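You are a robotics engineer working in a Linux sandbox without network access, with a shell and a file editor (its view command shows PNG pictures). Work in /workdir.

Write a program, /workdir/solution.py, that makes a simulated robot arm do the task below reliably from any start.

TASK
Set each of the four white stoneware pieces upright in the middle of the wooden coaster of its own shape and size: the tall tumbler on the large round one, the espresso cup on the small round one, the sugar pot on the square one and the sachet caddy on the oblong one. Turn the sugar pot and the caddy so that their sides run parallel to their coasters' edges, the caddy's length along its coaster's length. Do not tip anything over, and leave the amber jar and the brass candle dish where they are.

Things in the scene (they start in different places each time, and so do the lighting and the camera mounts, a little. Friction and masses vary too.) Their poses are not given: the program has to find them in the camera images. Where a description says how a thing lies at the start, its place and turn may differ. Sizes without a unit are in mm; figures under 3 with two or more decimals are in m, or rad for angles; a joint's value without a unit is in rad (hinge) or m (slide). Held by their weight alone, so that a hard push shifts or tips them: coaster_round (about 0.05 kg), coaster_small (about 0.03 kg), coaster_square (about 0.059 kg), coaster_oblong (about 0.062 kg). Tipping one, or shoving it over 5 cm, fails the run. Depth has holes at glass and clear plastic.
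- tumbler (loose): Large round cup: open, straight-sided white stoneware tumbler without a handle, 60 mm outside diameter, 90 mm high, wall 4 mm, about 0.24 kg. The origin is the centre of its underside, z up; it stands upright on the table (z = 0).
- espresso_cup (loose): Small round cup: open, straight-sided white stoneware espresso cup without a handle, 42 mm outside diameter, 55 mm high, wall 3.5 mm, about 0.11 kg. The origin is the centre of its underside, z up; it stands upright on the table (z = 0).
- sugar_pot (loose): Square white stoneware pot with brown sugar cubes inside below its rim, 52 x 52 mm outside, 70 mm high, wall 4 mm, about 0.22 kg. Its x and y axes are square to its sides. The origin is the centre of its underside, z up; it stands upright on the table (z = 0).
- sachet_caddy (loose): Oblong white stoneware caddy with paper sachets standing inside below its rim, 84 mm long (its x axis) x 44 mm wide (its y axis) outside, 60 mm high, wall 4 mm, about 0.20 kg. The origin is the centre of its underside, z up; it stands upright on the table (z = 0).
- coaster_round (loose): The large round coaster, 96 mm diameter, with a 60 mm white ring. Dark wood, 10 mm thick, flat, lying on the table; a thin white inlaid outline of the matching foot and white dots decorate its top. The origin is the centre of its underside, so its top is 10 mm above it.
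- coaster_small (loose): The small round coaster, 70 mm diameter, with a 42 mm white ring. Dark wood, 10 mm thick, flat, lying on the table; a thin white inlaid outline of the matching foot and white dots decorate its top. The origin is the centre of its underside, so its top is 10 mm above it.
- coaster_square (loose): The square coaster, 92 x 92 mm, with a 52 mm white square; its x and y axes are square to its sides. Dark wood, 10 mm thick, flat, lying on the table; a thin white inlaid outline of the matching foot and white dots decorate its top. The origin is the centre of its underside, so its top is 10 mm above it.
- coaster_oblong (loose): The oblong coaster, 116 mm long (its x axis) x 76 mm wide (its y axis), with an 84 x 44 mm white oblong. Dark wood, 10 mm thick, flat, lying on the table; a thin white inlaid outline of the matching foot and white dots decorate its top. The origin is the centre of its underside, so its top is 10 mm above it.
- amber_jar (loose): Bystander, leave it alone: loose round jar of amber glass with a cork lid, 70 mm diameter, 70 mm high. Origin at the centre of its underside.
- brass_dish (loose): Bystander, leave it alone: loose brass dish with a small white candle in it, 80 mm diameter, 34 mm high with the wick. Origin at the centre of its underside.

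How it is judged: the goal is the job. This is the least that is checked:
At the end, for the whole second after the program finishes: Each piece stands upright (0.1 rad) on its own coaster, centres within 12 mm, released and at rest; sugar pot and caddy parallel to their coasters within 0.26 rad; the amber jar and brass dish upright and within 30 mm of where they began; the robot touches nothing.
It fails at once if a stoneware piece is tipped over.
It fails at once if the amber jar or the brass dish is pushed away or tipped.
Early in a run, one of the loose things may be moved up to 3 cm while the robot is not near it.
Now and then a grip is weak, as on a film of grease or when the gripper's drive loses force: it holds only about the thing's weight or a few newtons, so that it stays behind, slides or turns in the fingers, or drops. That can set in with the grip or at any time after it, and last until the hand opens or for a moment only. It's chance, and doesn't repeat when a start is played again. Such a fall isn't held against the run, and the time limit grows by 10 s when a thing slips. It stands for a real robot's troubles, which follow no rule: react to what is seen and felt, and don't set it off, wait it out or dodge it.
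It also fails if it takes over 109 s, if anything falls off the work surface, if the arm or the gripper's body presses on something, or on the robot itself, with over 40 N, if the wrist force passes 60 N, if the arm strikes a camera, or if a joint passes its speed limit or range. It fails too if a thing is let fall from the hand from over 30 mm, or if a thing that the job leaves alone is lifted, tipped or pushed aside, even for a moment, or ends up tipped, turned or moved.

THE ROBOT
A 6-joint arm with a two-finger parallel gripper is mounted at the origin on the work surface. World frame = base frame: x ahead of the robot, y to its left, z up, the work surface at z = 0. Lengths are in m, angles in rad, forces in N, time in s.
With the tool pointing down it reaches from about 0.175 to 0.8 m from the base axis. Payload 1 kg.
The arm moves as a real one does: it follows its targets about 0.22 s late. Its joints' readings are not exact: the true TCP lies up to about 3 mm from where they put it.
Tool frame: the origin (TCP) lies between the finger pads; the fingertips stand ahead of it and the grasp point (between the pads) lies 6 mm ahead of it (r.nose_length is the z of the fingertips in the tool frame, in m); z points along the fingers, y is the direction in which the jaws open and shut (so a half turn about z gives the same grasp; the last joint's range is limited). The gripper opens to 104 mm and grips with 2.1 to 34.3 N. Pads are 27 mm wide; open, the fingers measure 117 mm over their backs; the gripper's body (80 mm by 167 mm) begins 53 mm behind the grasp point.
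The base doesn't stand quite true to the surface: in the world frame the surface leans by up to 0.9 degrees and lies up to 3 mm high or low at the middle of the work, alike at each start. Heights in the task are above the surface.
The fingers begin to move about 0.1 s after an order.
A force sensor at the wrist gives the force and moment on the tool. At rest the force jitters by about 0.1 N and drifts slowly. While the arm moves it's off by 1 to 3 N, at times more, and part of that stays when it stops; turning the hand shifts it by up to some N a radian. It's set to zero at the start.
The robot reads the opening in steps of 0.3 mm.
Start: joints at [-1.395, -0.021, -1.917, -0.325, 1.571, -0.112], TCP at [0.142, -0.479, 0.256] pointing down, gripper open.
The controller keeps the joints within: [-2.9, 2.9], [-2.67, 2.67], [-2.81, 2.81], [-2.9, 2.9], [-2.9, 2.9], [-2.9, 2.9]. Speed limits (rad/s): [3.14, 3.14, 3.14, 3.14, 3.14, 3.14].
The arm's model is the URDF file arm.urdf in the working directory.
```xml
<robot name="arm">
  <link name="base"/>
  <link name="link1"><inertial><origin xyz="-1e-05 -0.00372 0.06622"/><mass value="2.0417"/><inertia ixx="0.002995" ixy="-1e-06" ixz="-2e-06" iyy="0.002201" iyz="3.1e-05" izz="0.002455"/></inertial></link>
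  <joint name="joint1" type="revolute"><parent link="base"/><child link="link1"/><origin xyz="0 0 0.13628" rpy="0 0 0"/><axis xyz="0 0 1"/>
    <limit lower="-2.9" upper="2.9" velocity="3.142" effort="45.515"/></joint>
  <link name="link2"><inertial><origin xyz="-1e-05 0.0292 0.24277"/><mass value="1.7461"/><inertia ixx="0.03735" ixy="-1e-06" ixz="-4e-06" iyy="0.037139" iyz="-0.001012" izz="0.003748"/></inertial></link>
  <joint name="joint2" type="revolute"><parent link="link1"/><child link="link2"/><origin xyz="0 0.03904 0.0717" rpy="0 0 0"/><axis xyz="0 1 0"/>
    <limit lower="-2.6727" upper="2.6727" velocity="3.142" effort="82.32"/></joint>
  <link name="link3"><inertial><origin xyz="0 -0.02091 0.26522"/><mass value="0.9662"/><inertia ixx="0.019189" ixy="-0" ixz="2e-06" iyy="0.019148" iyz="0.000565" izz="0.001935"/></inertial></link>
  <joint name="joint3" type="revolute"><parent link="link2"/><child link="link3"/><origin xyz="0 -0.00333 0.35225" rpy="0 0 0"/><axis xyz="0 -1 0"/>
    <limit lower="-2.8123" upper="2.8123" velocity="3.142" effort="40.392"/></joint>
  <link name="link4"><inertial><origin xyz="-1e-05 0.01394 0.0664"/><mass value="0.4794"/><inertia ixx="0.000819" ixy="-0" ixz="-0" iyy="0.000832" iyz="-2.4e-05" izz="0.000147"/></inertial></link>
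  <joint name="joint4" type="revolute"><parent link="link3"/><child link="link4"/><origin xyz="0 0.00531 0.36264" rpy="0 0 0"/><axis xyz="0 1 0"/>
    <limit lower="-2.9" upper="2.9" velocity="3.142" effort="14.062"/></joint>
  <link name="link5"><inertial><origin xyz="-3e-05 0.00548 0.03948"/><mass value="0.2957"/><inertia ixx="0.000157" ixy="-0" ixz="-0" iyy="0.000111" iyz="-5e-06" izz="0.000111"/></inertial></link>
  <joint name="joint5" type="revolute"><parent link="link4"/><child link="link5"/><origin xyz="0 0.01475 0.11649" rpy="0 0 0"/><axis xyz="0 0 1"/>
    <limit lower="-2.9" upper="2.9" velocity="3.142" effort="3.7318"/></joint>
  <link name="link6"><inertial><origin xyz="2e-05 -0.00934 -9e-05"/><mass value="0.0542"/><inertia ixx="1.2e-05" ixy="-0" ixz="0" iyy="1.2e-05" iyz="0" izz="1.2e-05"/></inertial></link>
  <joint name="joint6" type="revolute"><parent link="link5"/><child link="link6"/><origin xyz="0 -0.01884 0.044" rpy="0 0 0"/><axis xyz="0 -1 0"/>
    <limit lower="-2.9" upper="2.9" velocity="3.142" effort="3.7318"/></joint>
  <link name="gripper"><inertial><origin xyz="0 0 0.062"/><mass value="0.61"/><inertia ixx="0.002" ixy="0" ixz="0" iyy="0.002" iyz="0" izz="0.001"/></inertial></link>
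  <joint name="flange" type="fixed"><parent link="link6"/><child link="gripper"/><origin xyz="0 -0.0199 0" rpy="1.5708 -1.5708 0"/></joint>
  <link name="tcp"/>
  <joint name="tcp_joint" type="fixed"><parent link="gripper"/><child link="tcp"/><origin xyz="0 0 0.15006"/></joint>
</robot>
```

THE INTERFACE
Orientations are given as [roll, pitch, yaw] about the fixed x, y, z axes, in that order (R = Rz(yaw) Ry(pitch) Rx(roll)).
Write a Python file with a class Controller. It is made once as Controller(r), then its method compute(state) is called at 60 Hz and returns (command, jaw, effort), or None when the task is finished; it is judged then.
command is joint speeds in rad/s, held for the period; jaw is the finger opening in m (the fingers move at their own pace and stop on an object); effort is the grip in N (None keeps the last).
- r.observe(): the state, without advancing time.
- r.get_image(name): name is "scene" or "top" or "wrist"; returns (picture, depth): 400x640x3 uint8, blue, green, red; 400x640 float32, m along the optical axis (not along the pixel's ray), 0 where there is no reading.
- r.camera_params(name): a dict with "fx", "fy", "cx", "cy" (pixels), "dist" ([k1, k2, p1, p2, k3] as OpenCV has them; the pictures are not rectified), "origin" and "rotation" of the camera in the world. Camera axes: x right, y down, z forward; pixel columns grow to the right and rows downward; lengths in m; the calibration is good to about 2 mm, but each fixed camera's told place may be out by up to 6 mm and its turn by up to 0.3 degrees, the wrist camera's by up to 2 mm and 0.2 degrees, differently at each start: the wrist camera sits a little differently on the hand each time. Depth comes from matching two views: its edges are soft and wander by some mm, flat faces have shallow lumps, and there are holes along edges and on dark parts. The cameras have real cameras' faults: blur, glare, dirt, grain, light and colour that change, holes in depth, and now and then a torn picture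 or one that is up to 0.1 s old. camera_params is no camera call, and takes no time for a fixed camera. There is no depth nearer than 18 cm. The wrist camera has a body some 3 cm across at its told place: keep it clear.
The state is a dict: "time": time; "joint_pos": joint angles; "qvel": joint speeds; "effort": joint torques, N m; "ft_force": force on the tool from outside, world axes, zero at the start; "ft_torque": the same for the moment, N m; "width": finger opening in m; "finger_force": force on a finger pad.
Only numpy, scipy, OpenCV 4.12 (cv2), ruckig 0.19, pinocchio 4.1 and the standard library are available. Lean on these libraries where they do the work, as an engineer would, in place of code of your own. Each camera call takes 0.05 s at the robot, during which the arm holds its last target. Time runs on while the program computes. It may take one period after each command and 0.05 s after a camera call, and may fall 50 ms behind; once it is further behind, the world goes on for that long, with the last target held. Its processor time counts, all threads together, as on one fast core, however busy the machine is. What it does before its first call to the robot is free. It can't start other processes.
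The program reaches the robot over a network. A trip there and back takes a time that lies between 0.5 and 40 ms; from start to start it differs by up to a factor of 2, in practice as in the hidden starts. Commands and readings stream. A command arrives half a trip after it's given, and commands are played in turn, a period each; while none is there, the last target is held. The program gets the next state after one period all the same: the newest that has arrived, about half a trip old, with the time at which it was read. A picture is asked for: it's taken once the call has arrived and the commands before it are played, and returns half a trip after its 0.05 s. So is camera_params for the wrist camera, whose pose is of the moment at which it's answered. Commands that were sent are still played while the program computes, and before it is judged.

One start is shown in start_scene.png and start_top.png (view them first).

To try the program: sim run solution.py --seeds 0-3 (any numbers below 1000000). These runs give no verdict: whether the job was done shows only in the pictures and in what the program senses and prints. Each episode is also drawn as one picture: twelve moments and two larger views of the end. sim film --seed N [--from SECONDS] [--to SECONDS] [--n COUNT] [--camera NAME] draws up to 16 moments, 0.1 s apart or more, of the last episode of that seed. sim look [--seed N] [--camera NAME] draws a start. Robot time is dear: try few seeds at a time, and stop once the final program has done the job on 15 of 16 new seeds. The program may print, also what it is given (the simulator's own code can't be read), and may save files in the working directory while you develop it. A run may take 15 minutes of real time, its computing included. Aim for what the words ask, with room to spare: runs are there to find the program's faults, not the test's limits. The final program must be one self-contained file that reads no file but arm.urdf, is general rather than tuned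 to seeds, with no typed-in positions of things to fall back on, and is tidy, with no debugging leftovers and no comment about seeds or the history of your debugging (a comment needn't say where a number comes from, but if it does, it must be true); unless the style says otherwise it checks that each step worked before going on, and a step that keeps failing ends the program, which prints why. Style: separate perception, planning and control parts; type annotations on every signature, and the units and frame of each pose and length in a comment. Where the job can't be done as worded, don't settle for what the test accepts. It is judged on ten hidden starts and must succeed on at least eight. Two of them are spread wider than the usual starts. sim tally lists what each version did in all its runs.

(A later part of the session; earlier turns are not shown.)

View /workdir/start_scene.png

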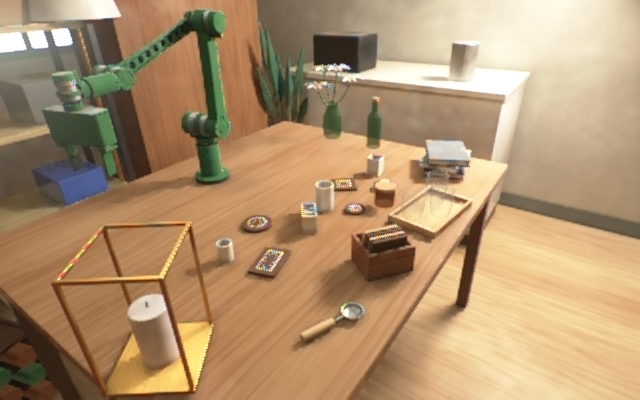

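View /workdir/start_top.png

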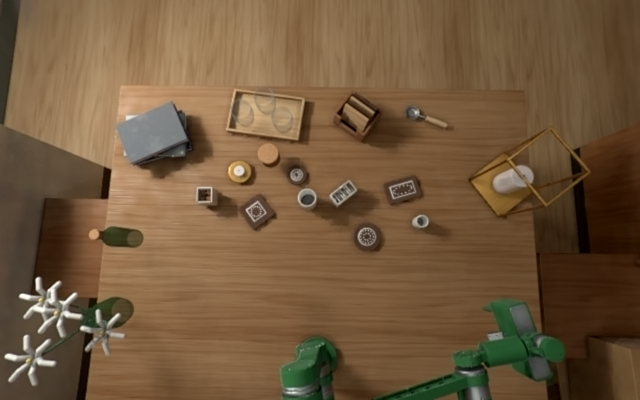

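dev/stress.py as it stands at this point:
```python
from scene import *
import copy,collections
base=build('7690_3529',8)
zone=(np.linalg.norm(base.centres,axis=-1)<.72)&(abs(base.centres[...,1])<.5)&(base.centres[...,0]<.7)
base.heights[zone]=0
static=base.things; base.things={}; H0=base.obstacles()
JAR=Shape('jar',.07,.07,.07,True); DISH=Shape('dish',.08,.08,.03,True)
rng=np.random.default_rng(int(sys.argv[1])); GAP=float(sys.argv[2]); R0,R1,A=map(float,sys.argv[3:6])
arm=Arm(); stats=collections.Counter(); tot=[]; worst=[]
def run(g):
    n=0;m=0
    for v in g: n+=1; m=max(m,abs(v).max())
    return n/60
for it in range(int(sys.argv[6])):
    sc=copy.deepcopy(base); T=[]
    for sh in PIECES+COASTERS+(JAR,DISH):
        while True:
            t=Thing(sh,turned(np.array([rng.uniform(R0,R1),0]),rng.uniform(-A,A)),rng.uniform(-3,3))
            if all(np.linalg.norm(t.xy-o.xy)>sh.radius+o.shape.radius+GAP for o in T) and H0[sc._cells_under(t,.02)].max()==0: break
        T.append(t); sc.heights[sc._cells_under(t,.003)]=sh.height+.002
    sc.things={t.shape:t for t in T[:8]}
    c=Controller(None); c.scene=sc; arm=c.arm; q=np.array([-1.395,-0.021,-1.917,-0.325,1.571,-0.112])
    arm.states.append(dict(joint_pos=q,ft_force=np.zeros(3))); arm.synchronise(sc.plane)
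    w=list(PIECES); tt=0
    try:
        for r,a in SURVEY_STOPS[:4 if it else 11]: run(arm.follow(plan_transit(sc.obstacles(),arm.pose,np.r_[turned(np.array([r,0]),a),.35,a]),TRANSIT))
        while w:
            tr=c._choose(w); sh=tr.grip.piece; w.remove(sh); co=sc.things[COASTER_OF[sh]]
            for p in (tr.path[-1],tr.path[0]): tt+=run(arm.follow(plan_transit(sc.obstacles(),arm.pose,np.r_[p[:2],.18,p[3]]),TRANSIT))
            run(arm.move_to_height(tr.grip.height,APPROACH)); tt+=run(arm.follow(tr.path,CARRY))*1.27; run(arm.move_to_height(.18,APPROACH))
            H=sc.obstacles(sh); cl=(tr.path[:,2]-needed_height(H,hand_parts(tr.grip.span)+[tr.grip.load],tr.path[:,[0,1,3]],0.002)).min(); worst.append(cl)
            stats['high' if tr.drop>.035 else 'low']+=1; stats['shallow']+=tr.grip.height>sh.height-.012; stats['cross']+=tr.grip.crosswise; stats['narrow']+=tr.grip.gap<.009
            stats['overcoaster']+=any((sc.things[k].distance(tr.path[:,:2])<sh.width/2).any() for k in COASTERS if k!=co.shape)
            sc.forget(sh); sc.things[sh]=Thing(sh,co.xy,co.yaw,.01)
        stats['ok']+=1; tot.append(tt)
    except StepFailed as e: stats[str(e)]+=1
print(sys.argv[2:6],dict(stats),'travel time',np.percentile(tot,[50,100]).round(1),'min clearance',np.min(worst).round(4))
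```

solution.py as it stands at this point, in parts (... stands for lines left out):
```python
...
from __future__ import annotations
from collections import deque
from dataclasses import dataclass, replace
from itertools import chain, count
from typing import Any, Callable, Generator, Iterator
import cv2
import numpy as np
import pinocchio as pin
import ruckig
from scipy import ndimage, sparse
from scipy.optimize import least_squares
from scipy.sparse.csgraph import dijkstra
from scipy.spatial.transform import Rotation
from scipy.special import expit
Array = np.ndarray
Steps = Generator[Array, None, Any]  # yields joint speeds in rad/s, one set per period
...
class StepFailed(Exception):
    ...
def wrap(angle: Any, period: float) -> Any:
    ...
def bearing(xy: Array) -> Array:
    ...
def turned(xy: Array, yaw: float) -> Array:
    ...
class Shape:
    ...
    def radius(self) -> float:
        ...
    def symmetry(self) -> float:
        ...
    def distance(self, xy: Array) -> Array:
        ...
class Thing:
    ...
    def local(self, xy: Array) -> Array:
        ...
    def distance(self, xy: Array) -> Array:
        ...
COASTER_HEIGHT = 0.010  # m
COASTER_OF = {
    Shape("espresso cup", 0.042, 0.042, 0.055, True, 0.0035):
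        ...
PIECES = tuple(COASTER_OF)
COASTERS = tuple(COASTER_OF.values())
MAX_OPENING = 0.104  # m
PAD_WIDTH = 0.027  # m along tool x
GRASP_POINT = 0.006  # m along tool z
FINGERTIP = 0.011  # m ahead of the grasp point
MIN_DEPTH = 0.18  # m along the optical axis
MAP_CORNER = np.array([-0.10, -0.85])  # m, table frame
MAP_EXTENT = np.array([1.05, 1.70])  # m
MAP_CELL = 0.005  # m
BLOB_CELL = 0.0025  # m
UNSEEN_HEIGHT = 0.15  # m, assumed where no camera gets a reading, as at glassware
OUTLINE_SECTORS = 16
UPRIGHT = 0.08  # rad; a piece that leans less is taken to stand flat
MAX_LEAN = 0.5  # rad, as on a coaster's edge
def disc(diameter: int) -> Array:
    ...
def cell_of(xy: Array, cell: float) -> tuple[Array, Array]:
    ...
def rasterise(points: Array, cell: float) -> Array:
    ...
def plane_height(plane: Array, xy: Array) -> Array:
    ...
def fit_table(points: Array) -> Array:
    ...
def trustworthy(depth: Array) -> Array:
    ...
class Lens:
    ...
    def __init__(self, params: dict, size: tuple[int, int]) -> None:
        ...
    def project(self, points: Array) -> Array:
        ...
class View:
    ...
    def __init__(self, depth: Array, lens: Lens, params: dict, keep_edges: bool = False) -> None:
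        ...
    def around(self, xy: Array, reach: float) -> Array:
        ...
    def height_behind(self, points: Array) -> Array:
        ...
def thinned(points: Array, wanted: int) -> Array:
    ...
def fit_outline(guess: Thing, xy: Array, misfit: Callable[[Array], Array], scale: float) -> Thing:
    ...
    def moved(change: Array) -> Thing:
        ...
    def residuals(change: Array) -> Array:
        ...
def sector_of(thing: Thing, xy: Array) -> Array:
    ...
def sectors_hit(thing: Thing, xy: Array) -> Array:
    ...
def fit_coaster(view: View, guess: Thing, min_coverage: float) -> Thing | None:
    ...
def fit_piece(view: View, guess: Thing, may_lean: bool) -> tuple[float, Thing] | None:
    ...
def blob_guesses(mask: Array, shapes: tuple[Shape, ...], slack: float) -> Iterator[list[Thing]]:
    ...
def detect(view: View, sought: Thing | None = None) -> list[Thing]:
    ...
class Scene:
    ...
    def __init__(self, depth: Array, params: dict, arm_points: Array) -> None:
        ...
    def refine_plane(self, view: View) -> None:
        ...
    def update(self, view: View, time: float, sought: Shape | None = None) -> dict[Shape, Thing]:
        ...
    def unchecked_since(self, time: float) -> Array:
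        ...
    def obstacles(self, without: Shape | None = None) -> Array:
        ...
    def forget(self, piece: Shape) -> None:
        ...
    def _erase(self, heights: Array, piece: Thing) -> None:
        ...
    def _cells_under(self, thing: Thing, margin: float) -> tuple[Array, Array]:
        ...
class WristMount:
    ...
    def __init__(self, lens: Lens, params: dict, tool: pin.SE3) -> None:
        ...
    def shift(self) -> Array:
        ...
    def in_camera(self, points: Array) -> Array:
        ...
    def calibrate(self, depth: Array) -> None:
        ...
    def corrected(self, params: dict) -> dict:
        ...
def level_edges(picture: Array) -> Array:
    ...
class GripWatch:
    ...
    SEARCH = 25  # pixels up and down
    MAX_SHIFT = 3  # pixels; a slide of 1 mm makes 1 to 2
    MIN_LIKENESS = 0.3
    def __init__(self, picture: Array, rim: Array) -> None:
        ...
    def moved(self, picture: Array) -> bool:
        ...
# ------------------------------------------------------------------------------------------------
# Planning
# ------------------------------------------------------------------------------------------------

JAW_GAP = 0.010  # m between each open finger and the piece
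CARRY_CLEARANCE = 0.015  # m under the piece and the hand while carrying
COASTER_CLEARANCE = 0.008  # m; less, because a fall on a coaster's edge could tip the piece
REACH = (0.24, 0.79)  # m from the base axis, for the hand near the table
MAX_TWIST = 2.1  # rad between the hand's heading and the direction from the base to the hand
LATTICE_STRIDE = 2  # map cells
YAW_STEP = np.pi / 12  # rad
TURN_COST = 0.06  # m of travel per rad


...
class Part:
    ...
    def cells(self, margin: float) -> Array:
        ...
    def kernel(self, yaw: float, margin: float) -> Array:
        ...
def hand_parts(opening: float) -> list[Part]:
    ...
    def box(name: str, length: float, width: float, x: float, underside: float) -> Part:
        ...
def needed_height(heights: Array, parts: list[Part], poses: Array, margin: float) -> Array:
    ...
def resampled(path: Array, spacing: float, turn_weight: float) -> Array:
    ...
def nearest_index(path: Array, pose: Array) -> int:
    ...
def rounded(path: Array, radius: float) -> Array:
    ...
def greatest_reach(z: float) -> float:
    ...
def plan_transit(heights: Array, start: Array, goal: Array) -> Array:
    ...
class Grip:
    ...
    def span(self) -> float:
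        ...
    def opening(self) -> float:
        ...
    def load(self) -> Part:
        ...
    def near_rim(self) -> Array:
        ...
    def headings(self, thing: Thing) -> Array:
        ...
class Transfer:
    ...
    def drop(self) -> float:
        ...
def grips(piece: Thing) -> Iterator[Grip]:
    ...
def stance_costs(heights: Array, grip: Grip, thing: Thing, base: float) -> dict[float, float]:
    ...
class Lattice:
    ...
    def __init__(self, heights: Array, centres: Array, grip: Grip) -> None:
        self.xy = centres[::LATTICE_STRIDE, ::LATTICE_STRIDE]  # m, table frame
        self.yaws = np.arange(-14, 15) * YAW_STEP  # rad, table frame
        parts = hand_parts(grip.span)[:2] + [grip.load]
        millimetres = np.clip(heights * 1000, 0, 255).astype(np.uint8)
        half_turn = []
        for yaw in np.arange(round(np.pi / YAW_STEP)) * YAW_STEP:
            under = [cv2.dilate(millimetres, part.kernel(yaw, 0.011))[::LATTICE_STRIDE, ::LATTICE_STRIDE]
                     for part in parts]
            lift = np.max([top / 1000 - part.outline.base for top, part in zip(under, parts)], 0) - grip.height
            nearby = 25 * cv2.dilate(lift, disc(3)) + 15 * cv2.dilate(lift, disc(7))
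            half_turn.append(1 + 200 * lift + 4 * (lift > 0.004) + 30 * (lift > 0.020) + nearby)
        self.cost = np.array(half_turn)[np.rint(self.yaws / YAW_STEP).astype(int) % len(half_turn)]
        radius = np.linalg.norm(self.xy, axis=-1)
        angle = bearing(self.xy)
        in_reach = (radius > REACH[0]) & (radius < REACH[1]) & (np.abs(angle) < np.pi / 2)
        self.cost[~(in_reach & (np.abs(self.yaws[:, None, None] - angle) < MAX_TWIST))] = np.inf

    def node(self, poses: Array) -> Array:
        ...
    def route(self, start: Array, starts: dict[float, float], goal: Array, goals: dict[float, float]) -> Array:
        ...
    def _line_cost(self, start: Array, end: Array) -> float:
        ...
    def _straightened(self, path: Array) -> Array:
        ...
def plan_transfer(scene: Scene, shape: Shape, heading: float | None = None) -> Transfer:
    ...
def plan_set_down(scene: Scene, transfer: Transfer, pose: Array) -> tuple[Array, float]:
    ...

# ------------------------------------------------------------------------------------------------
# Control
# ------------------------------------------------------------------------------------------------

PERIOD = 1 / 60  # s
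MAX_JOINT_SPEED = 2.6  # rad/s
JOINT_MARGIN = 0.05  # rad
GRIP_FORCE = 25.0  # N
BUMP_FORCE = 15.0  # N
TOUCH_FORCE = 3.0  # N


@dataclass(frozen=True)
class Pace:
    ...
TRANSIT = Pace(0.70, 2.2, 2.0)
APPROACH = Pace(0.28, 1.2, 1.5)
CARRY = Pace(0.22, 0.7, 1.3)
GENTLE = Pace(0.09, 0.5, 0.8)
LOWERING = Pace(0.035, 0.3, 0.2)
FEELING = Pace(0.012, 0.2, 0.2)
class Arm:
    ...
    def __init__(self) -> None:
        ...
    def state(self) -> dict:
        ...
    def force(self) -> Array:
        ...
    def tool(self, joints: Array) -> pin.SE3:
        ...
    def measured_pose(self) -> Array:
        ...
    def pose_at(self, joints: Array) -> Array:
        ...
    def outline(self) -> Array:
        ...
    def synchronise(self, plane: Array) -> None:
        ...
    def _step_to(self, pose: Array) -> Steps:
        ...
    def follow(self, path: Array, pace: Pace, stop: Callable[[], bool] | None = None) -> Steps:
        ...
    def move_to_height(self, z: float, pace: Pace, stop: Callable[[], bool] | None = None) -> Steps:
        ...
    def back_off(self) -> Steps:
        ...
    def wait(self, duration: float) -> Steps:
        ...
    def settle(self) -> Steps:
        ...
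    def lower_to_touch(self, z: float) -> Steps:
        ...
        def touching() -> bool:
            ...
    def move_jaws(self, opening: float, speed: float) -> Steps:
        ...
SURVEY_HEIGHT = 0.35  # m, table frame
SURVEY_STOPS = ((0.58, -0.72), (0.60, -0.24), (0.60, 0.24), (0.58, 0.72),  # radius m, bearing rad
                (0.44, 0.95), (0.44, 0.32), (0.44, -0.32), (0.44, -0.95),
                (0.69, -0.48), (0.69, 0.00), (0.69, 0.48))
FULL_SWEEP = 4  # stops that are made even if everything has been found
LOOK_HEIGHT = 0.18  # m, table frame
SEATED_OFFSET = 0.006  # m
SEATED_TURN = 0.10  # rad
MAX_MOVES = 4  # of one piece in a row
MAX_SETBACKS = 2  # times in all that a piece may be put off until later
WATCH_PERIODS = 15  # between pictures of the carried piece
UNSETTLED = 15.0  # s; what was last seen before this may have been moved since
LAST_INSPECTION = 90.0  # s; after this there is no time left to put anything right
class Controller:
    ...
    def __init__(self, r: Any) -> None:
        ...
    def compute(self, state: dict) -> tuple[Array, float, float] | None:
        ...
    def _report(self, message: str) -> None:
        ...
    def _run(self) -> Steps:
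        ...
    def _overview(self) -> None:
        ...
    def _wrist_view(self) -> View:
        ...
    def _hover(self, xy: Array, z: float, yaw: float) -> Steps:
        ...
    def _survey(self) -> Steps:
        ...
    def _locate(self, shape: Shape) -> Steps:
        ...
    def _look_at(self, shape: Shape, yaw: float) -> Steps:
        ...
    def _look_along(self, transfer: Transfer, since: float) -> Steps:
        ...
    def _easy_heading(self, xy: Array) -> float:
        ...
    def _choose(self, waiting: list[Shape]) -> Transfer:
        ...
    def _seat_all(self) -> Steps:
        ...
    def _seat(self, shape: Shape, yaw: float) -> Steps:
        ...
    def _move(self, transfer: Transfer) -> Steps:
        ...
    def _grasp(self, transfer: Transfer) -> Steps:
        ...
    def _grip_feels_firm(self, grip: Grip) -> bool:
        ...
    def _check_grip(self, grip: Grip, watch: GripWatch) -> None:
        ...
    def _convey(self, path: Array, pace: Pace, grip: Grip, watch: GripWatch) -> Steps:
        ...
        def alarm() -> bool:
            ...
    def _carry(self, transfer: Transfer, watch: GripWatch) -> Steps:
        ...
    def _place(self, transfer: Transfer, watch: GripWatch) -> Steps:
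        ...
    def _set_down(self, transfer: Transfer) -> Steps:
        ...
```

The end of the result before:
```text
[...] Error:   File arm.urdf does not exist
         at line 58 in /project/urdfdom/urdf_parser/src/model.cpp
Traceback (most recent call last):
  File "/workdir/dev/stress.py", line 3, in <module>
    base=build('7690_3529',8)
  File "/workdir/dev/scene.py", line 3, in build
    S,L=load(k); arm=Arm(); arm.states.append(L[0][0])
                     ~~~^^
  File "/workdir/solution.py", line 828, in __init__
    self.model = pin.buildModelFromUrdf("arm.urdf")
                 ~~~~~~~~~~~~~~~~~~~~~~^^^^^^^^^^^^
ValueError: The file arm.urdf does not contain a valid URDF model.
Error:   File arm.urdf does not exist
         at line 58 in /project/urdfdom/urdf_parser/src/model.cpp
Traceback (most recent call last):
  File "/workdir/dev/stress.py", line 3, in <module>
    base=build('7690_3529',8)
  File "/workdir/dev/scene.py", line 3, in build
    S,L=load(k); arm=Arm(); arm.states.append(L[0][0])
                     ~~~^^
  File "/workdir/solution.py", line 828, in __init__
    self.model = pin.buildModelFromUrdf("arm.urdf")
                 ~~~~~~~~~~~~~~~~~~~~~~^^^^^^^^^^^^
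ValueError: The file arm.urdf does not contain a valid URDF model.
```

```bash
cd /workdir; export OMP_NUM_THREADS=1; (python3 dev/stress.py 1 0.012 0.42 0.72 0.85 30 & python3 dev/stress.py 2 0.012 0.32 0.78 1.15 30 & python3 dev/stress.py 3 0.008 0.42 0.66 0.6 30 & python3 dev/stress.py 4 0.012 0.28 0.5 1.3 30; wait)
```

```text
['0.012', '0.28', '0.5', '1.3'] {'low': 57, 'shallow': 0, 'cross': 2, 'narrow': 0, 'overcoaster': 1, 'the hand cannot reach a pose on its way': 21, 'ok': 9} travel time [26.1 31.5] min clearance 0.0079
['0.012', '0.32', '0.78', '1.15'] {'the hand cannot reach a pose on its way': 8, 'low': 93, 'shallow': 1, 'cross': 1, 'narrow': 0, 'overcoaster': 0, 'ok': 19, 'espresso cup: there is no room for the hand at the piece or at its coaster': 1, 'high': 2, 'sugar pot: there is no room for the hand at the piece or at its coaster': 1, 'sachet caddy: there is no room for the hand at the piece or at its coaster': 1} travel time [23.8 29.5] min clearance 0.0078
['0.008', '0.42', '0.66', '0.6'] {'low': 113, 'shallow': 1, 'cross': 2, 'narrow': 0, 'overcoaster': 0, 'ok': 28, 'the hand cannot reach a pose on its way': 2} travel time [20.7 25. ] min clearance 0.0079
['0.012', '0.42', '0.72', '0.85'] {'low': 118, 'shallow': 0, 'cross': 1, 'narrow': 0, 'overcoaster': 0, 'ok': 28, 'sugar pot: there is no room for the hand at the piece or at its coaster': 1, 'the hand cannot reach a pose on its way': 1} travel time [20.3 26. ] min clearance 0.0079
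```

```bash
cd /workdir; export OMP_NUM_THREADS=1; python3 - <<'EOF'
s=open('dev/stress.py').read()
s=s.replace("    except StepFailed as e: stats[str(e)]+=1","""    except StepFailed as e:
        stats[str(e)]+=1
        if 'room' in str(e):
            print('room',[(p.name,sc.things[p].xy.round(2),sc.things[COASTER_OF[p]].xy.round(2),[bool(stance_costs(sc.obstacles(p),list(grips(sc.things[p]))[-1],sc.things[x],b)) for x,b in ((p,0),(COASTER_OF[p],.01))]) for p in w]); cv2.imwrite(f'data/room_{sys.argv[1]}_{it}.png',draw(sc))
        else: print('reach r %.3f az %.2f z %.3f'%(np.linalg.norm(arm.pose[:2]),bearing(arm.pose),arm.pose[2]),arm.target.round(2))""")
open('dev/stress.py','w').write(s)
EOF
(python3 dev/stress.py 1 0.012 0.42 0.72 0.85 30 & python3 dev/stress.py 2 0.012 0.32 0.78 1.15 30 & python3 dev/stress.py 3 0.008 0.42 0.66 0.6 30 & python3 dev/stress.py 4 0.012 0.28 0.5 1.3 8; wait)
```

```text
reach r 0.298 az 0.28 z 0.073 [ 0.09 -0.21 -2.76 -0.99  1.57  0.83]
reach r 0.302 az 0.96 z 0.050 [ 0.78 -0.03 -2.76 -1.17  1.56 -0.19]
reach r 0.303 az 0.12 z 0.048 [-0.06 -0.03 -2.76 -1.18  1.57 -0.98]
reach r 0.298 az 0.42 z 0.071 [ 0.23 -0.2  -2.76 -1.01  1.57 -0.55]
reach r 0.302 az -0.40 z 0.053 [-0.6  -0.07 -2.76 -1.14  1.58 -0.86]
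['0.012', '0.28', '0.5', '1.3'] {'low': 17, 'shallow': 0, 'cross': 1, 'narrow': 0, 'overcoaster': 0, 'the hand cannot reach a pose on its way': 5, 'ok': 3} travel time [27.  31.2] min clearance 0.0079
reach r 0.302 az -0.05 z 0.048 [-0.24 -0.03 -2.76 -1.18  1.57 -0.5 ]
room [('espresso cup', array([ 0.4 , -0.65]), array([0.16, 0.31]), [False, True])]
reach r 0.301 az 0.84 z 0.054 [ 0.66 -0.06 -2.76 -1.14  1.56  0.4 ]
reach r 0.303 az -0.23 z 0.048 [-0.41 -0.03 -2.76 -1.17  1.58 -0.65]
reach r 0.298 az -0.10 z 0.071 [-0.29 -0.2  -2.76 -1.    1.58 -0.55]
reach r 0.303 az 0.65 z 0.054 [ 0.47 -0.06 -2.76 -1.14  1.56  0.07]
room [('sugar pot', array([0.25, 0.52]), array([0.25, 0.36]), [False, True])]
reach r 0.297 az -0.15 z 0.071 [-0.34 -0.2  -2.76 -1.    1.58 -0.28]
reach r 0.302 az 0.46 z 0.050 [ 0.27 -0.04 -2.76 -1.16  1.57 -0.24]
room [('sachet caddy', array([ 0.57, -0.49]), array([0.36, 0.25]), [False, True])]
reach r 0.302 az 0.51 z 0.054 [ 0.33 -0.07 -2.76 -1.13  1.57 -0.25]
['0.012', '0.32', '0.78', '1.15'] {'the hand cannot reach a pose on its way': 8, 'low': 93, 'shallow': 1, 'cross': 1, 'narrow': 0, 'overcoaster': 0, 'ok': 19, 'espresso cup: there is no room for the hand at the piece or at its coaster': 1, 'high': 2, 'sugar pot: there is no room for the hand at the piece or at its coaster': 1, 'sachet caddy: there is no room for the hand at the piece or at its coaster': 1} travel time [23.8 29.5] min clearance 0.0078
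room [('sugar pot', array([ 0.51, -0.5 ]), array([ 0.35, -0.32]), [False, True])]
reach r 0.297 az 0.11 z 0.071 [-0.08 -0.2  -2.76 -1.    1.57 -0.08]
['0.012', '0.42', '0.72', '0.85'] {'low': 118, 'shallow': 0, 'cross': 1, 'narrow': 0, 'overcoaster': 0, 'ok': 28, 'sugar pot: there is no room for the hand at the piece or at its coaster': 1, 'the hand cannot reach a pose on its way': 1} travel time [20.3 26. ] min clearance 0.0079
reach r 0.302 az -0.23 z 0.050 [-0.42 -0.04 -2.76 -1.16  1.58 -0.67]
reach r 0.302 az -0.12 z 0.050 [-0.31 -0.04 -2.76 -1.16  1.58 -0.69]
['0.008', '0.42', '0.66', '0.6'] {'low': 113, 'shallow': 1, 'cross': 2, 'narrow': 0, 'overcoaster': 0, 'ok': 28, 'the hand cannot reach a pose on its way': 2} travel time [20.7 25. ] min clearance 0.0079
```

```bash
cd /workdir; export OMP_NUM_THREADS=1; python3 - <<'EOF'
s=open('solution.py').read()
def rep(a,b):
    global s
    assert s.count(a)>=1,a
    s=s.replace(a,b)
rep("REACH = (0.24, 0.79)","REACH = (0.315, 0.79)")
rep("JOINT_MARGIN = 0.05","JOINT_MARGIN = 0.03")
rep('''        self.cost[~(in_reach''','''        self.cost[:, (radius < REACH[0] + 0.025) | (radius > REACH[1] - 0.025)] += 2
        self.cost[~(in_reach''')
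open('solution.py','w').write(s)
EOF
(python3 dev/stress.py 1 0.012 0.42 0.72 0.8 40 & python3 dev/stress.py 2 0.012 0.34 0.78 1.0 40 & python3 dev/stress.py 3 0.008 0.42 0.66 0.6 40 & python3 dev/stress.py 4 0.012 0.325 0.55 1.2 30; wait); sed -n 1,470p solution.py
```

```bash
cd /workdir; sed -n 470,960p solution.py
```

```bash
cd /workdir; sed -n '960,$p' solution.py; awk 'length>110' solution.py | wc -l
```

```text
room [('sugar pot', array([ 0.22, -0.31]), array([ 0.5 , -0.14]), [False, True])]
room [('tumbler', array([0.23, 0.49]), array([ 0.47, -0.27]), [False, True])]
room [('sugar pot', array([ 0.26, -0.25]), array([0.51, 0.02]), [False, True])]
['0.012', '0.325', '0.55', '1.2'] {'low': 117, 'shallow': 1, 'cross': 4, 'narrow': 0, 'overcoaster': 0, 'ok': 27, 'sugar pot: there is no room for the hand at the piece or at its coaster': 2, 'tumbler: there is no room for the hand at the piece or at its coaster': 1} travel time [23.4 31.1] min clearance 0.0078
['0.008', '0.42', '0.66', '0.6'] {'low': 158, 'shallow': 1, 'cross': 2, 'narrow': 0, 'overcoaster': 1, 'ok': 40, 'high': 2} travel time [20.1 25.6] min clearance 0.0079
['0.012', '0.42', '0.72', '0.8'] {'low': 159, 'shallow': 2, 'cross': 3, 'narrow': 0, 'overcoaster': 2, 'ok': 40, 'high': 1} travel time [20.4 27.2] min clearance 0.0079
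room [('espresso cup', array([ 0.49, -0.59]), array([0.21, 0.3 ]), [False, True])]
room [('sugar pot', array([0.46, 0.45]), array([ 0.58, -0.48]), [True, False])]
room [('tumbler', array([ 0.52, -0.52]), array([0.62, 0.13]), [False, True])]
room [('sugar pot', array([0.61, 0.45]), array([ 0.49, -0.49]), [True, False])]
room [('sachet caddy', array([0.66, 0.18]), array([ 0.41, -0.57]), [False, True])]
room [('sugar pot', array([ 0.36, -0.22]), array([0.36, 0.54]), [True, False])]
['0.012', '0.34', '0.78', '1.0'] {'low': 150, 'shallow': 3, 'cross': 3, 'narrow': 0, 'overcoaster': 2, 'ok': 34, 'espresso cup: there is no room for the hand at the piece or at its coaster': 1, 'sugar pot: there is no room for the hand at the piece or at its coaster': 3, 'high': 4, 'tumbler: there is no room for the hand at the piece or at its coaster': 1, 'sachet caddy: there is no room for the hand at the piece or at its coaster': 1} travel time [22.1 30.4] min clearance 0.0079
"""Set four stoneware pieces on their coasters.

The wrist camera surveys the table and tells the things apart by their shape in depth. Each piece
is then looked at from close by, gripped from above and carried just over the table, around the
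other things, so that it has only a short way to fall if the grip gives. It is lowered until its
coaster is felt, and the result is checked with another look.

Units are m, rad, s and N throughout. Frames:
  world  the robot's base frame.
  table  world x and y, with z measured up from the (slightly leaning) work surface.
  tool   origin at the TCP, z along the fingers, y along the jaws' travel.
A "hand pose" is [x, y, z, yaw] in the table frame: the grasp point, and the heading of the tool's
x axis, with the fingers pointing at the table.
"""
from __future__ import annotations

from collections import deque
from dataclasses import dataclass, replace
from itertools import chain, count
from typing import Any, Callable, Generator, Iterator

import cv2
import numpy as np
import pinocchio as pin
import ruckig
from scipy import ndimage, sparse
from scipy.optimize import least_squares
from scipy.sparse.csgraph import dijkstra
from scipy.spatial.transform import Rotation
from scipy.special import expit

Array = np.ndarray
Steps = Generator[Array, None, Any]  # yields joint speeds in rad/s, one set per period

cv2.setNumThreads(1)


class StepFailed(Exception):
    """A step did not have the result that it should have."""


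# ------------------------------------------------------------------------------------------------
# The things and the hand
# ------------------------------------------------------------------------------------------------

def wrap(angle: Any, period: float) -> Any:
    """The angle (rad) brought into [-period / 2, period / 2)."""
    return (angle + period / 2) % period - period / 2


def bearing(xy: Array) -> Array:
    """Direction (rad) from the origin, the base axis in the table frame, to points (..., 2)."""
    return np.arctan2(xy[..., 1], xy[..., 0])


def turned(xy: Array, yaw: float) -> Array:
    """Points (..., 2) turned by yaw (rad) about the origin."""
    c, s = np.cos(yaw), np.sin(yaw)
    return xy @ np.array([[c, s], [-s, c]])


@dataclass(frozen=True)
class Shape:
    """An upright prism. Sizes in m, in its own frame."""

    name: str
    length: float  # along x
    width: float  # along y
    height: float
    is_round: bool
    wall: float = 0.0

    @property
    def radius(self) -> float:
        """Radius (m) of the circle around the outline."""
        return self.length / 2 if self.is_round else float(np.hypot(self.length, self.width)) / 2

    @property
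    def symmetry(self) -> float:
        """The least turn (rad) that maps a cornered outline onto itself."""
        return np.pi / 2 if self.length == self.width else np.pi

    def distance(self, xy: Array) -> Array:
        """Distance (m) of points (..., 2; own frame) from the outline, negative inside."""
        if self.is_round:
            return np.linalg.norm(xy, axis=-1) - self.length / 2
        beyond = np.abs(xy) - [self.length / 2, self.width / 2]
        return np.linalg.norm(np.maximum(beyond, 0), axis=-1) + np.minimum(beyond.max(axis=-1), 0)


@dataclass(frozen=True)
class Thing:
    """A shape at a place."""

    shape: Shape
    xy: Array  # m, table frame
    yaw: float  # rad, table frame
    base: float = 0.0  # m, height of the underside in the table frame
    lean: float = 0.0  # rad from upright; xy is then the place of the part that is gripped
    lean_to: float = 0.0  # rad, table frame: the direction in which the top leans

    def local(self, xy: Array) -> Array:
        """Points (..., 2; m) taken from the table frame into the thing's own."""
        return turned(xy - self.xy, -self.yaw)

    def distance(self, xy: Array) -> Array:
        """Distance (m) of points (..., 2; table frame) from the outline, negative inside."""
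        return self.shape.distance(self.local(xy))


COASTER_HEIGHT = 0.010  # m
COASTER_OF = {
    Shape("espresso cup", 0.042, 0.042, 0.055, True, 0.0035):
        Shape("small round coaster", 0.070, 0.070, COASTER_HEIGHT, True),
    Shape("sachet caddy", 0.084, 0.044, 0.060, False, 0.004):
        Shape("oblong coaster", 0.116, 0.076, COASTER_HEIGHT, False),
    Shape("sugar pot", 0.052, 0.052, 0.070, False, 0.004):
        Shape("square coaster", 0.092, 0.092, COASTER_HEIGHT, False),
    Shape("tumbler", 0.060, 0.060, 0.090, True, 0.004):
        Shape("large round coaster", 0.096, 0.096, COASTER_HEIGHT, True),
}
PIECES = tuple(COASTER_OF)
COASTERS = tuple(COASTER_OF.values())

MAX_OPENING = 0.104  # m
PAD_WIDTH = 0.027  # m along tool x
GRASP_POINT = 0.006  # m along tool z
FINGERTIP = 0.011  # m ahead of the grasp point


# ------------------------------------------------------------------------------------------------
# Perception
# ------------------------------------------------------------------------------------------------

MIN_DEPTH = 0.18  # m along the optical axis
MAP_CORNER = np.array([-0.10, -0.85])  # m, table frame
MAP_EXTENT = np.array([1.05, 1.70])  # m
MAP_CELL = 0.005  # m
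BLOB_CELL = 0.0025  # m
UNSEEN_HEIGHT = 0.15  # m, assumed where no camera gets a reading, as at glassware
OUTLINE_SECTORS = 16
UPRIGHT = 0.08  # rad; a piece that leans less is taken to stand flat
MAX_LEAN = 0.5  # rad, as on a coaster's edge


def disc(diameter: int) -> Array:
    """A round morphology kernel; the diameter is in cells."""
    return cv2.getStructuringElement(cv2.MORPH_ELLIPSE, (diameter, diameter))


def cell_of(xy: Array, cell: float) -> tuple[Array, Array]:
    """Indices of points (..., 2; m, table frame) in a map of the given cell size (m)."""
    row, column = (np.clip(((xy[..., axis] - MAP_CORNER[axis]) / cell).astype(int),
                           0, round(MAP_EXTENT[axis] / cell) - 1) for axis in (0, 1))
    return row, column


def rasterise(points: Array, cell: float) -> Array:
    """Map of the greatest z (m) among the points (n, 3; table frame) in each cell; -inf if none."""
    top = np.full(np.rint(MAP_EXTENT / cell).astype(int), -np.inf, np.float32)
    row, column = cell_of(points, cell)
    np.maximum.at(top.ravel(), row * top.shape[1] + column, points[:, 2].astype(np.float32))
    return top


def plane_height(plane: Array, xy: Array) -> Array:
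    """World z (m) of the plane z = a x + b y + c, given as [a, b, c], at the points (..., 2)."""
    return xy @ plane[:2] + plane[2]


def fit_table(points: Array) -> Array:
    """The plane [a, b, c] of the work surface among the points (n, 3; m, world frame)."""
    design = np.c_[points[:, :2], np.ones(len(points))]
    plane = np.zeros(3)
    for band in (0.025, 0.010, 0.006, 0.004, 0.003):
        near = np.abs(points[:, 2] - design @ plane) < band
        if near.sum() < 50:
            raise StepFailed("the table is not in the picture")
        plane = np.linalg.lstsq(design[near], points[near, 2], rcond=None)[0]
    return plane


def trustworthy(depth: Array) -> Array:
    """Mask of the pixels of a depth picture (m) that do not blend a near and a far surface."""
    square = np.ones((3, 3), np.uint8)
    holes = (depth < MIN_DEPTH).astype(np.uint8)
    nearest = cv2.erode(np.where(holes, np.float32(np.inf), depth), square)
    large_holes = cv2.morphologyEx(holes, cv2.MORPH_OPEN, disc(7))
    unsure = cv2.dilate(holes, square) | cv2.dilate(large_holes, disc(9))
    return (unsure == 0) & (depth - nearest < 0.018 * depth)


class Lens:
    """A camera's intrinsics."""

    def __init__(self, params: dict, size: tuple[int, int]) -> None:
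        self.matrix = np.array([[params["fx"], 0, params["cx"]], [0, params["fy"], params["cy"]], [0, 0, 1]])
        self.distortion = np.asarray(params["dist"], float)
        pixels = np.dstack(np.meshgrid(np.arange(size[1]), np.arange(size[0]))).astype(np.float32)
        flat = cv2.undistortPoints(pixels.reshape(-1, 1, 2), self.matrix, self.distortion)
        self.rays = np.dstack([flat.reshape(*size, 2), np.ones(size, np.float32)])  # camera frame, z = 1

    def project(self, points: Array) -> Array:
        """Pixels (n, 2; column, row) of points (n, 3; m, camera frame)."""
        return cv2.projectPoints(points, np.zeros(3), np.zeros(3), self.matrix, self.distortion)[0][:, 0]


class View:
    """One depth picture, as points in the table frame."""

    def __init__(self, depth: Array, lens: Lens, params: dict, keep_edges: bool = False) -> None:
        """keep_edges keeps the blurred pixels at edges, and with them the thinnest things."""
        self.lens = lens
        self.origin = np.asarray(params["origin"], float)  # m, world frame
        self.rotation = Rotation.from_euler("xyz", params["rotation"]).as_matrix()  # camera to world
        depth = depth if keep_edges else cv2.medianBlur(depth, 3)
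        valid = depth > MIN_DEPTH if keep_edges else trustworthy(depth)
        to_world = np.c_[self.rotation, self.origin]
        x, y, z = cv2.split(cv2.transform(lens.rays * depth[..., None], to_world))
        middle, half = (MAP_CORNER + MAP_EXTENT / 2).tolist(), (MAP_EXTENT / 2).tolist()
        mapped = valid & (np.abs(x - middle[0]) < half[0]) & (np.abs(y - middle[1]) < half[1])
        self.plane = fit_table(np.column_stack([axis[::7, ::7][mapped[::7, ::7]] for axis in (x, y, z)]))
        a, b, c = self.plane.tolist()
        self.heights = np.where(valid, z - (a * x + b * y + c), np.nan)  # m, table frame, per pixel
        mapped &= self.heights > -0.02
        self.points = np.array([x[mapped], y[mapped], self.heights[mapped]]).T  # (n, 3) m, table frame

    def around(self, xy: Array, reach: float) -> Array:
        """The points within a square of half-side reach (m) about xy (m, table frame)."""
        x, y = self.points[:, 0], self.points[:, 1]
        return self.points[(np.abs(x - xy[0]) < reach) & (np.abs(y - xy[1]) < reach)]

    def height_behind(self, points: Array) -> Array:
        """Height (m) of what is seen on the rays through points (n, 3; table frame), or NaN."""
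        world = np.c_[points[:, :2], points[:, 2] + plane_height(self.plane, points[:, :2])]
        local = (world - self.origin) @ self.rotation
        seen = np.full(len(points), np.nan)
        ahead = np.flatnonzero(np.abs(local[:, :2]).max(axis=1) < local[:, 2])
        if len(ahead):
            column, row = np.rint(self.lens.project(local[ahead])).astype(int).T
            inside = (row >= 0) & (row < self.heights.shape[0]) & (column >= 0) & (column < self.heights.shape[1])
            seen[ahead[inside]] = self.heights[row[inside], column[inside]]
        return seen


def thinned(points: Array, wanted: int) -> Array:
    """About the wanted number of the points, evenly picked."""
    return points[::max(1, len(points) // wanted)]


def fit_outline(guess: Thing, xy: Array, misfit: Callable[[Array], Array], scale: float) -> Thing:
    """The thing, shifted and turned to minimise misfit(distances of xy from its outline)."""
    def moved(change: Array) -> Thing:
        return replace(guess, xy=guess.xy + change[:2], yaw=guess.yaw + change[2:].sum() / guess.shape.radius)

    def residuals(change: Array) -> Array:
        return misfit(moved(change).distance(xy))

    start = np.zeros(2 if guess.shape.is_round else 3)
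    return moved(least_squares(residuals, start, loss="cauchy", f_scale=scale, x_scale=0.005,
                               ftol=1e-4, max_nfev=20).x)


def sector_of(thing: Thing, xy: Array) -> Array:
    """In which sector of the thing's outline each of the points (n, 2; m, table frame) lies."""
    local = thing.local(xy) / [thing.shape.length, thing.shape.width]
    return np.floor(np.arctan2(local[:, 1], local[:, 0]) / (2 * np.pi) * OUTLINE_SECTORS).astype(int) % OUTLINE_SECTORS


def sectors_hit(thing: Thing, xy: Array) -> Array:
    """Which sectors of the thing's outline hold some of the points (n, 2; m, table frame)."""
    return np.bincount(sector_of(thing, xy), minlength=OUTLINE_SECTORS) >= 2


def fit_coaster(view: View, guess: Thing, min_coverage: float) -> Thing | None:
    """The coaster near the guess, from the step at its edge, of which min_coverage must show."""
    points = view.around(guess.xy, guess.shape.radius + 0.04)
    tall = cv2.dilate((rasterise(points, BLOB_CELL) > 0.018).astype(np.uint8), disc(5))
    points = points[tall[cell_of(points[:, :2], BLOB_CELL)] == 0]
    coaster = guess
    for softness, band in ((0.008, 0.035), (0.003, 0.015), (0.001, 0.008)):
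        near = thinned(points[np.abs(coaster.distance(points[:, :2])) < band], 2000)
        raised = near[:, 2] > COASTER_HEIGHT / 2
        if min(raised.sum(), (~raised).sum()) < 30:
            return None
        coaster = fit_outline(coaster, near[:, :2], lambda d: expit(-d / softness) - raised, 1.0)
    distance = coaster.distance(points[:, :2])
    raised = points[:, 2] > COASTER_HEIGHT / 2
    inside, outside = (distance < -0.002) & (distance > -0.012), (distance > 0.002) & (distance < 0.010)
    wrong = ((inside & ~raised) | (outside & raised)).sum() / max((inside | outside).sum(), 1)
    covered = sectors_hit(coaster, points[inside & raised, :2]) & sectors_hit(coaster, points[outside & ~raised, :2])
    return coaster if wrong < 0.05 and covered.mean() >= min_coverage else None


def fit_piece(view: View, guess: Thing, may_lean: bool) -> tuple[float, Thing] | None:
    """How badly (m) the rim near the guess fits the guess's shape, and the piece that it makes."""
    shape = guess.shape
    points = view.around(guess.xy, shape.radius + 0.015)
    points = points[(guess.distance(points[:, :2]) < 0.010) & (points[:, 2] > 0.5 * shape.height)]
    sectors = sector_of(guess, points[:, :2])
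    if len(np.unique(sectors)) < 0.75 * OUTLINE_SECTORS:
        return None
    plane = np.array([0, 0, np.percentile(points[:, 2], 95)])  # of the rim, table frame
    if may_lean:
        peaks = points[np.ravel(ndimage.maximum_position(points[:, 2], sectors, np.unique(sectors)))]
        plane = least_squares(lambda p: plane_height(p, peaks[:, :2]) - peaks[:, 2], plane,
                              loss="soft_l1", f_scale=0.002).x
    rim = thinned(points[points[:, 2] > plane_height(plane, points[:, :2]) - 0.006, :2], 1000)
    piece = fit_outline(guess, rim, lambda d: d + shape.wall / 2, 0.002)
    misfit = np.abs(piece.distance(rim) + shape.wall / 2)
    raised = float(plane_height(plane, piece.xy)) - shape.height
    lean = float(np.arctan(np.linalg.norm(plane[:2])))
    if (misfit.mean() > 0.002 or sectors_hit(piece, rim[misfit < 0.004]).mean() < 0.75
            or not -0.008 < raised < COASTER_HEIGHT + 0.007 or lean > MAX_LEAN):
        return None
    if lean > UPRIGHT:
        piece = replace(piece, xy=piece.xy + plane[:2] * 0.3 * shape.height, base=max(raised, 0.0),
                        lean=lean, lean_to=float(bearing(-plane[:2])))
    elif raised > COASTER_HEIGHT / 2:
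        piece = replace(piece, base=COASTER_HEIGHT)
    return float(misfit.mean()), piece


def blob_guesses(mask: Array, shapes: tuple[Shape, ...], slack: float) -> Iterator[list[Thing]]:
    """For each blob in a BLOB_CELL map, the shapes of its size within slack (m), placed on it."""
    for contour in cv2.findContours(mask, cv2.RETR_EXTERNAL, cv2.CHAIN_APPROX_SIMPLE)[0]:
        xy = MAP_CORNER + (contour[:, 0, ::-1] + 0.5) * BLOB_CELL
        centre, (length, width), degrees = cv2.minAreaRect(xy.astype(np.float32))
        if length < width:
            length, width, degrees = width, length, degrees + 90
        yield [Thing(shape, np.array(centre), np.radians(degrees)) for shape in shapes
               if max(abs(length - shape.length), abs(width - shape.width)) < slack]


def detect(view: View, sought: Thing | None = None) -> list[Thing]:
    """The pieces and coasters in full view. Only a sought piece, near its last place, may lean."""
    top = rasterise(view.points, BLOB_CELL)
    tall = cv2.morphologyEx((top > 0.040).astype(np.uint8), cv2.MORPH_CLOSE, disc(3))
    raised = cv2.morphologyEx((top > COASTER_HEIGHT / 2).astype(np.uint8), cv2.MORPH_CLOSE, disc(3))
    raised = cv2.morphologyEx(raised, cv2.MORPH_OPEN, disc(3))
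    found = []
    for guesses in blob_guesses(tall, PIECES, 0.020):
        fits = [fit for guess in guesses if (fit := fit_piece(view, guess, False))]
        if not fits and sought is not None:
            fits = [fit for guess in guesses if guess.shape == sought.shape and sought.distance(guess.xy) < 0.08
                    and (fit := fit_piece(view, guess, True))]
        if fits:
            found.append(min(fits, key=lambda fit: fit[0])[1])
    for guess in chain.from_iterable(blob_guesses(raised, COASTERS, 0.012)):
        points = view.around(guess.xy, guess.shape.radius)
        heights = points[guess.distance(points[:, :2]) < -0.003, 2]
        if len(heights) and abs(np.percentile(heights, 80) - COASTER_HEIGHT) < 0.004:
            if coaster := fit_coaster(view, guess, 0.75):
                found.append(coaster)
    return found


class Scene:
    """What is known of the table: its plane, the things on it, and a map of heights."""

    def __init__(self, depth: Array, params: dict, arm_points: Array) -> None:
        """Start from the top camera's depth (m); arm_points (n, 2; m, table frame) trace the arm."""
        lens = Lens(params, depth.shape)
        overview, thin = View(depth, lens, params), View(depth, lens, params, keep_edges=True).points
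        self.plane = overview.plane
        self.things: dict[Shape, Thing] = {}
        top = rasterise(np.vstack([overview.points, thin[thin[:, 2] > UNSEEN_HEIGHT]]), MAP_CELL)
        self.centres = MAP_CORNER + (np.moveaxis(np.indices(top.shape), 0, -1) + 0.5) * MAP_CELL
        arm = np.zeros(top.shape, np.uint8)
        arm[cell_of(arm_points, MAP_CELL)] = 1
        top[cv2.dilate(arm, disc(57)) > 0] = -np.inf
        self.seen_at = np.where(np.isfinite(top), 0.0, -1.0)  # s; negative where never seen
        self.heights = np.where(top > 0.02, top, 0).astype(np.float32)  # m, table frame
        self.surface: list[Array] = []  # (n, 3) m, world frame

    def refine_plane(self, view: View) -> None:
        """Fit the table's plane anew, to this and the earlier views given here."""
        xy = thinned(view.points[np.abs(view.points[:, 2]) < 0.003, :2], 500)
        self.surface.append(np.c_[xy, plane_height(view.plane, xy)])
        self.plane = fit_table(np.vstack(self.surface))

    def update(self, view: View, time: float, sought: Shape | None = None) -> dict[Shape, Thing]:
        """Take in a wrist view made with an empty hand at a time (s); returns the things found.

        A sought coaster, or the coaster of a sought piece, is followed even if it is partly hidden.
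        """
        movable = (self.heights > 0) & (self.heights < UNSEEN_HEIGHT)
        tops = np.c_[self.centres[movable], self.heights[movable]]
        gone = view.height_behind(tops) < tops[:, 2] - 0.005
        self.heights[movable] = np.where(gone, 0, tops[:, 2])
        top = rasterise(view.points, MAP_CELL)
        self.seen_at[np.isfinite(top)] = time
        self.heights = np.maximum(self.heights, np.where(top > 0.006, top, 0))
        found = {thing.shape: thing for thing in detect(view, self.things.get(sought))}
        coaster = self.things.get(COASTER_OF.get(sought, sought))
        if coaster and coaster.shape not in found and (coaster := fit_coaster(view, coaster, 0.4)):
            found[coaster.shape] = coaster
        self.things.update(found)
        return found

    def unchecked_since(self, time: float) -> Array:
        """Places (n, 2; m, table frame) of obstacles that have not been seen since a time (s)."""
        movable = (self.heights > 1.5 * COASTER_HEIGHT) & (self.heights < UNSEEN_HEIGHT)
        return self.centres[movable & (cv2.dilate(self.seen_at, disc(7)) < time)]

    def obstacles(self, without: Shape | None = None) -> Array:
        """Map of heights (m, table frame), optionally less one piece."""
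        unseen = cv2.morphologyEx((self.seen_at < 0).astype(np.uint8), cv2.MORPH_OPEN, disc(7))
        heights = np.maximum(self.heights, cv2.dilate(unseen, disc(5)) * np.float32(UNSEEN_HEIGHT))
        if without is not None:
            self._erase(heights, self.things[without])
        for shape, thing in self.things.items():
            if shape != without:
                inside = self._cells_under(thing, 0.0)
                heights[inside] = np.maximum(heights[inside], thing.base + shape.height)
        return heights

    def forget(self, piece: Shape) -> None:
        """Take a piece that has been lifted off the map of heights."""
        self._erase(self.heights, self.things[piece])

    def _erase(self, heights: Array, piece: Thing) -> None:
        """Clear a piece, with its blurred edges, from a map of heights."""
        heights[self._cells_under(piece, 0.012 + 0.5 * piece.shape.height * np.sin(piece.lean))] = 0

    def _cells_under(self, thing: Thing, margin: float) -> tuple[Array, Array]:
        """Indices of the map's cells within a margin (m) of a thing."""
        rows, columns = cell_of(thing.xy + np.array([[-1], [1]]) * (thing.shape.radius + margin), MAP_CELL)
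        centres = self.centres[rows[0]:rows[1] + 1, columns[0]:columns[1] + 1]
        return cell_of(centres[thing.distance(centres) < margin], MAP_CELL)


class WristMount:
    """The wrist camera's place on the hand, corrected sideways by where it sees the shut fingers."""

    def __init__(self, lens: Lens, params: dict, tool: pin.SE3) -> None:
        """params are the camera's when the tool frame is at tool (world frame)."""
        rotation = Rotation.from_euler("xyz", params["rotation"]).as_matrix()
        self.told = tool.actInv(pin.SE3(rotation, np.asarray(params["origin"], float)))  # tool frame
        self.lens = lens
        self.errors: list[float] = []  # m along the camera's x axis

    @property
    def shift(self) -> Array:
        """The camera's true place less its told place (m, camera frame)."""
        return np.array([np.median(self.errors) if self.errors else 0.0, 0.0, 0.0])

    def in_camera(self, points: Array) -> Array:
        """Points (n, 3; m) taken from the tool frame into the camera frame."""
        return (points - self.told.translation) @ self.told.rotation - self.shift

    def calibrate(self, depth: Array) -> None:
        """Use a depth picture (m) in which the shut fingers, too near to be read, leave a hole."""
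        seam = self.in_camera(np.linspace([PAD_WIDTH / 2, 0, 0.004], [PAD_WIDTH / 2, 0, -0.020], 20))
        shift = self.shift[0]
        for (column, row), distance in zip(self.lens.project(seam), seam[:, 2]):
            columns = np.arange(-50, 51) + round(column)
            hole = columns[ndimage.binary_opening(depth[round(row), columns] < MIN_DEPTH, iterations=3)]
            if 20 < len(hole) < 75 and np.ptp(hole) < len(hole):
                self.errors.append(shift + (column - hole.mean()) * distance / self.lens.matrix[0, 0])

    def corrected(self, params: dict) -> dict:
        """The camera's parameters with its origin (m, world frame) put right."""
        return params | {"origin": params["origin"] + Rotation.from_euler("xyz", params["rotation"]).apply(self.shift)}


def level_edges(picture: Array) -> Array:
    """How far each pixel is on an edge along the rows, from 0 to 1, whatever its contrast."""
    grey = cv2.GaussianBlur(np.log(picture.mean(axis=2, dtype=np.float32) + 10), (0, 0), 1.3)
    down, across = np.gradient(grey)
```

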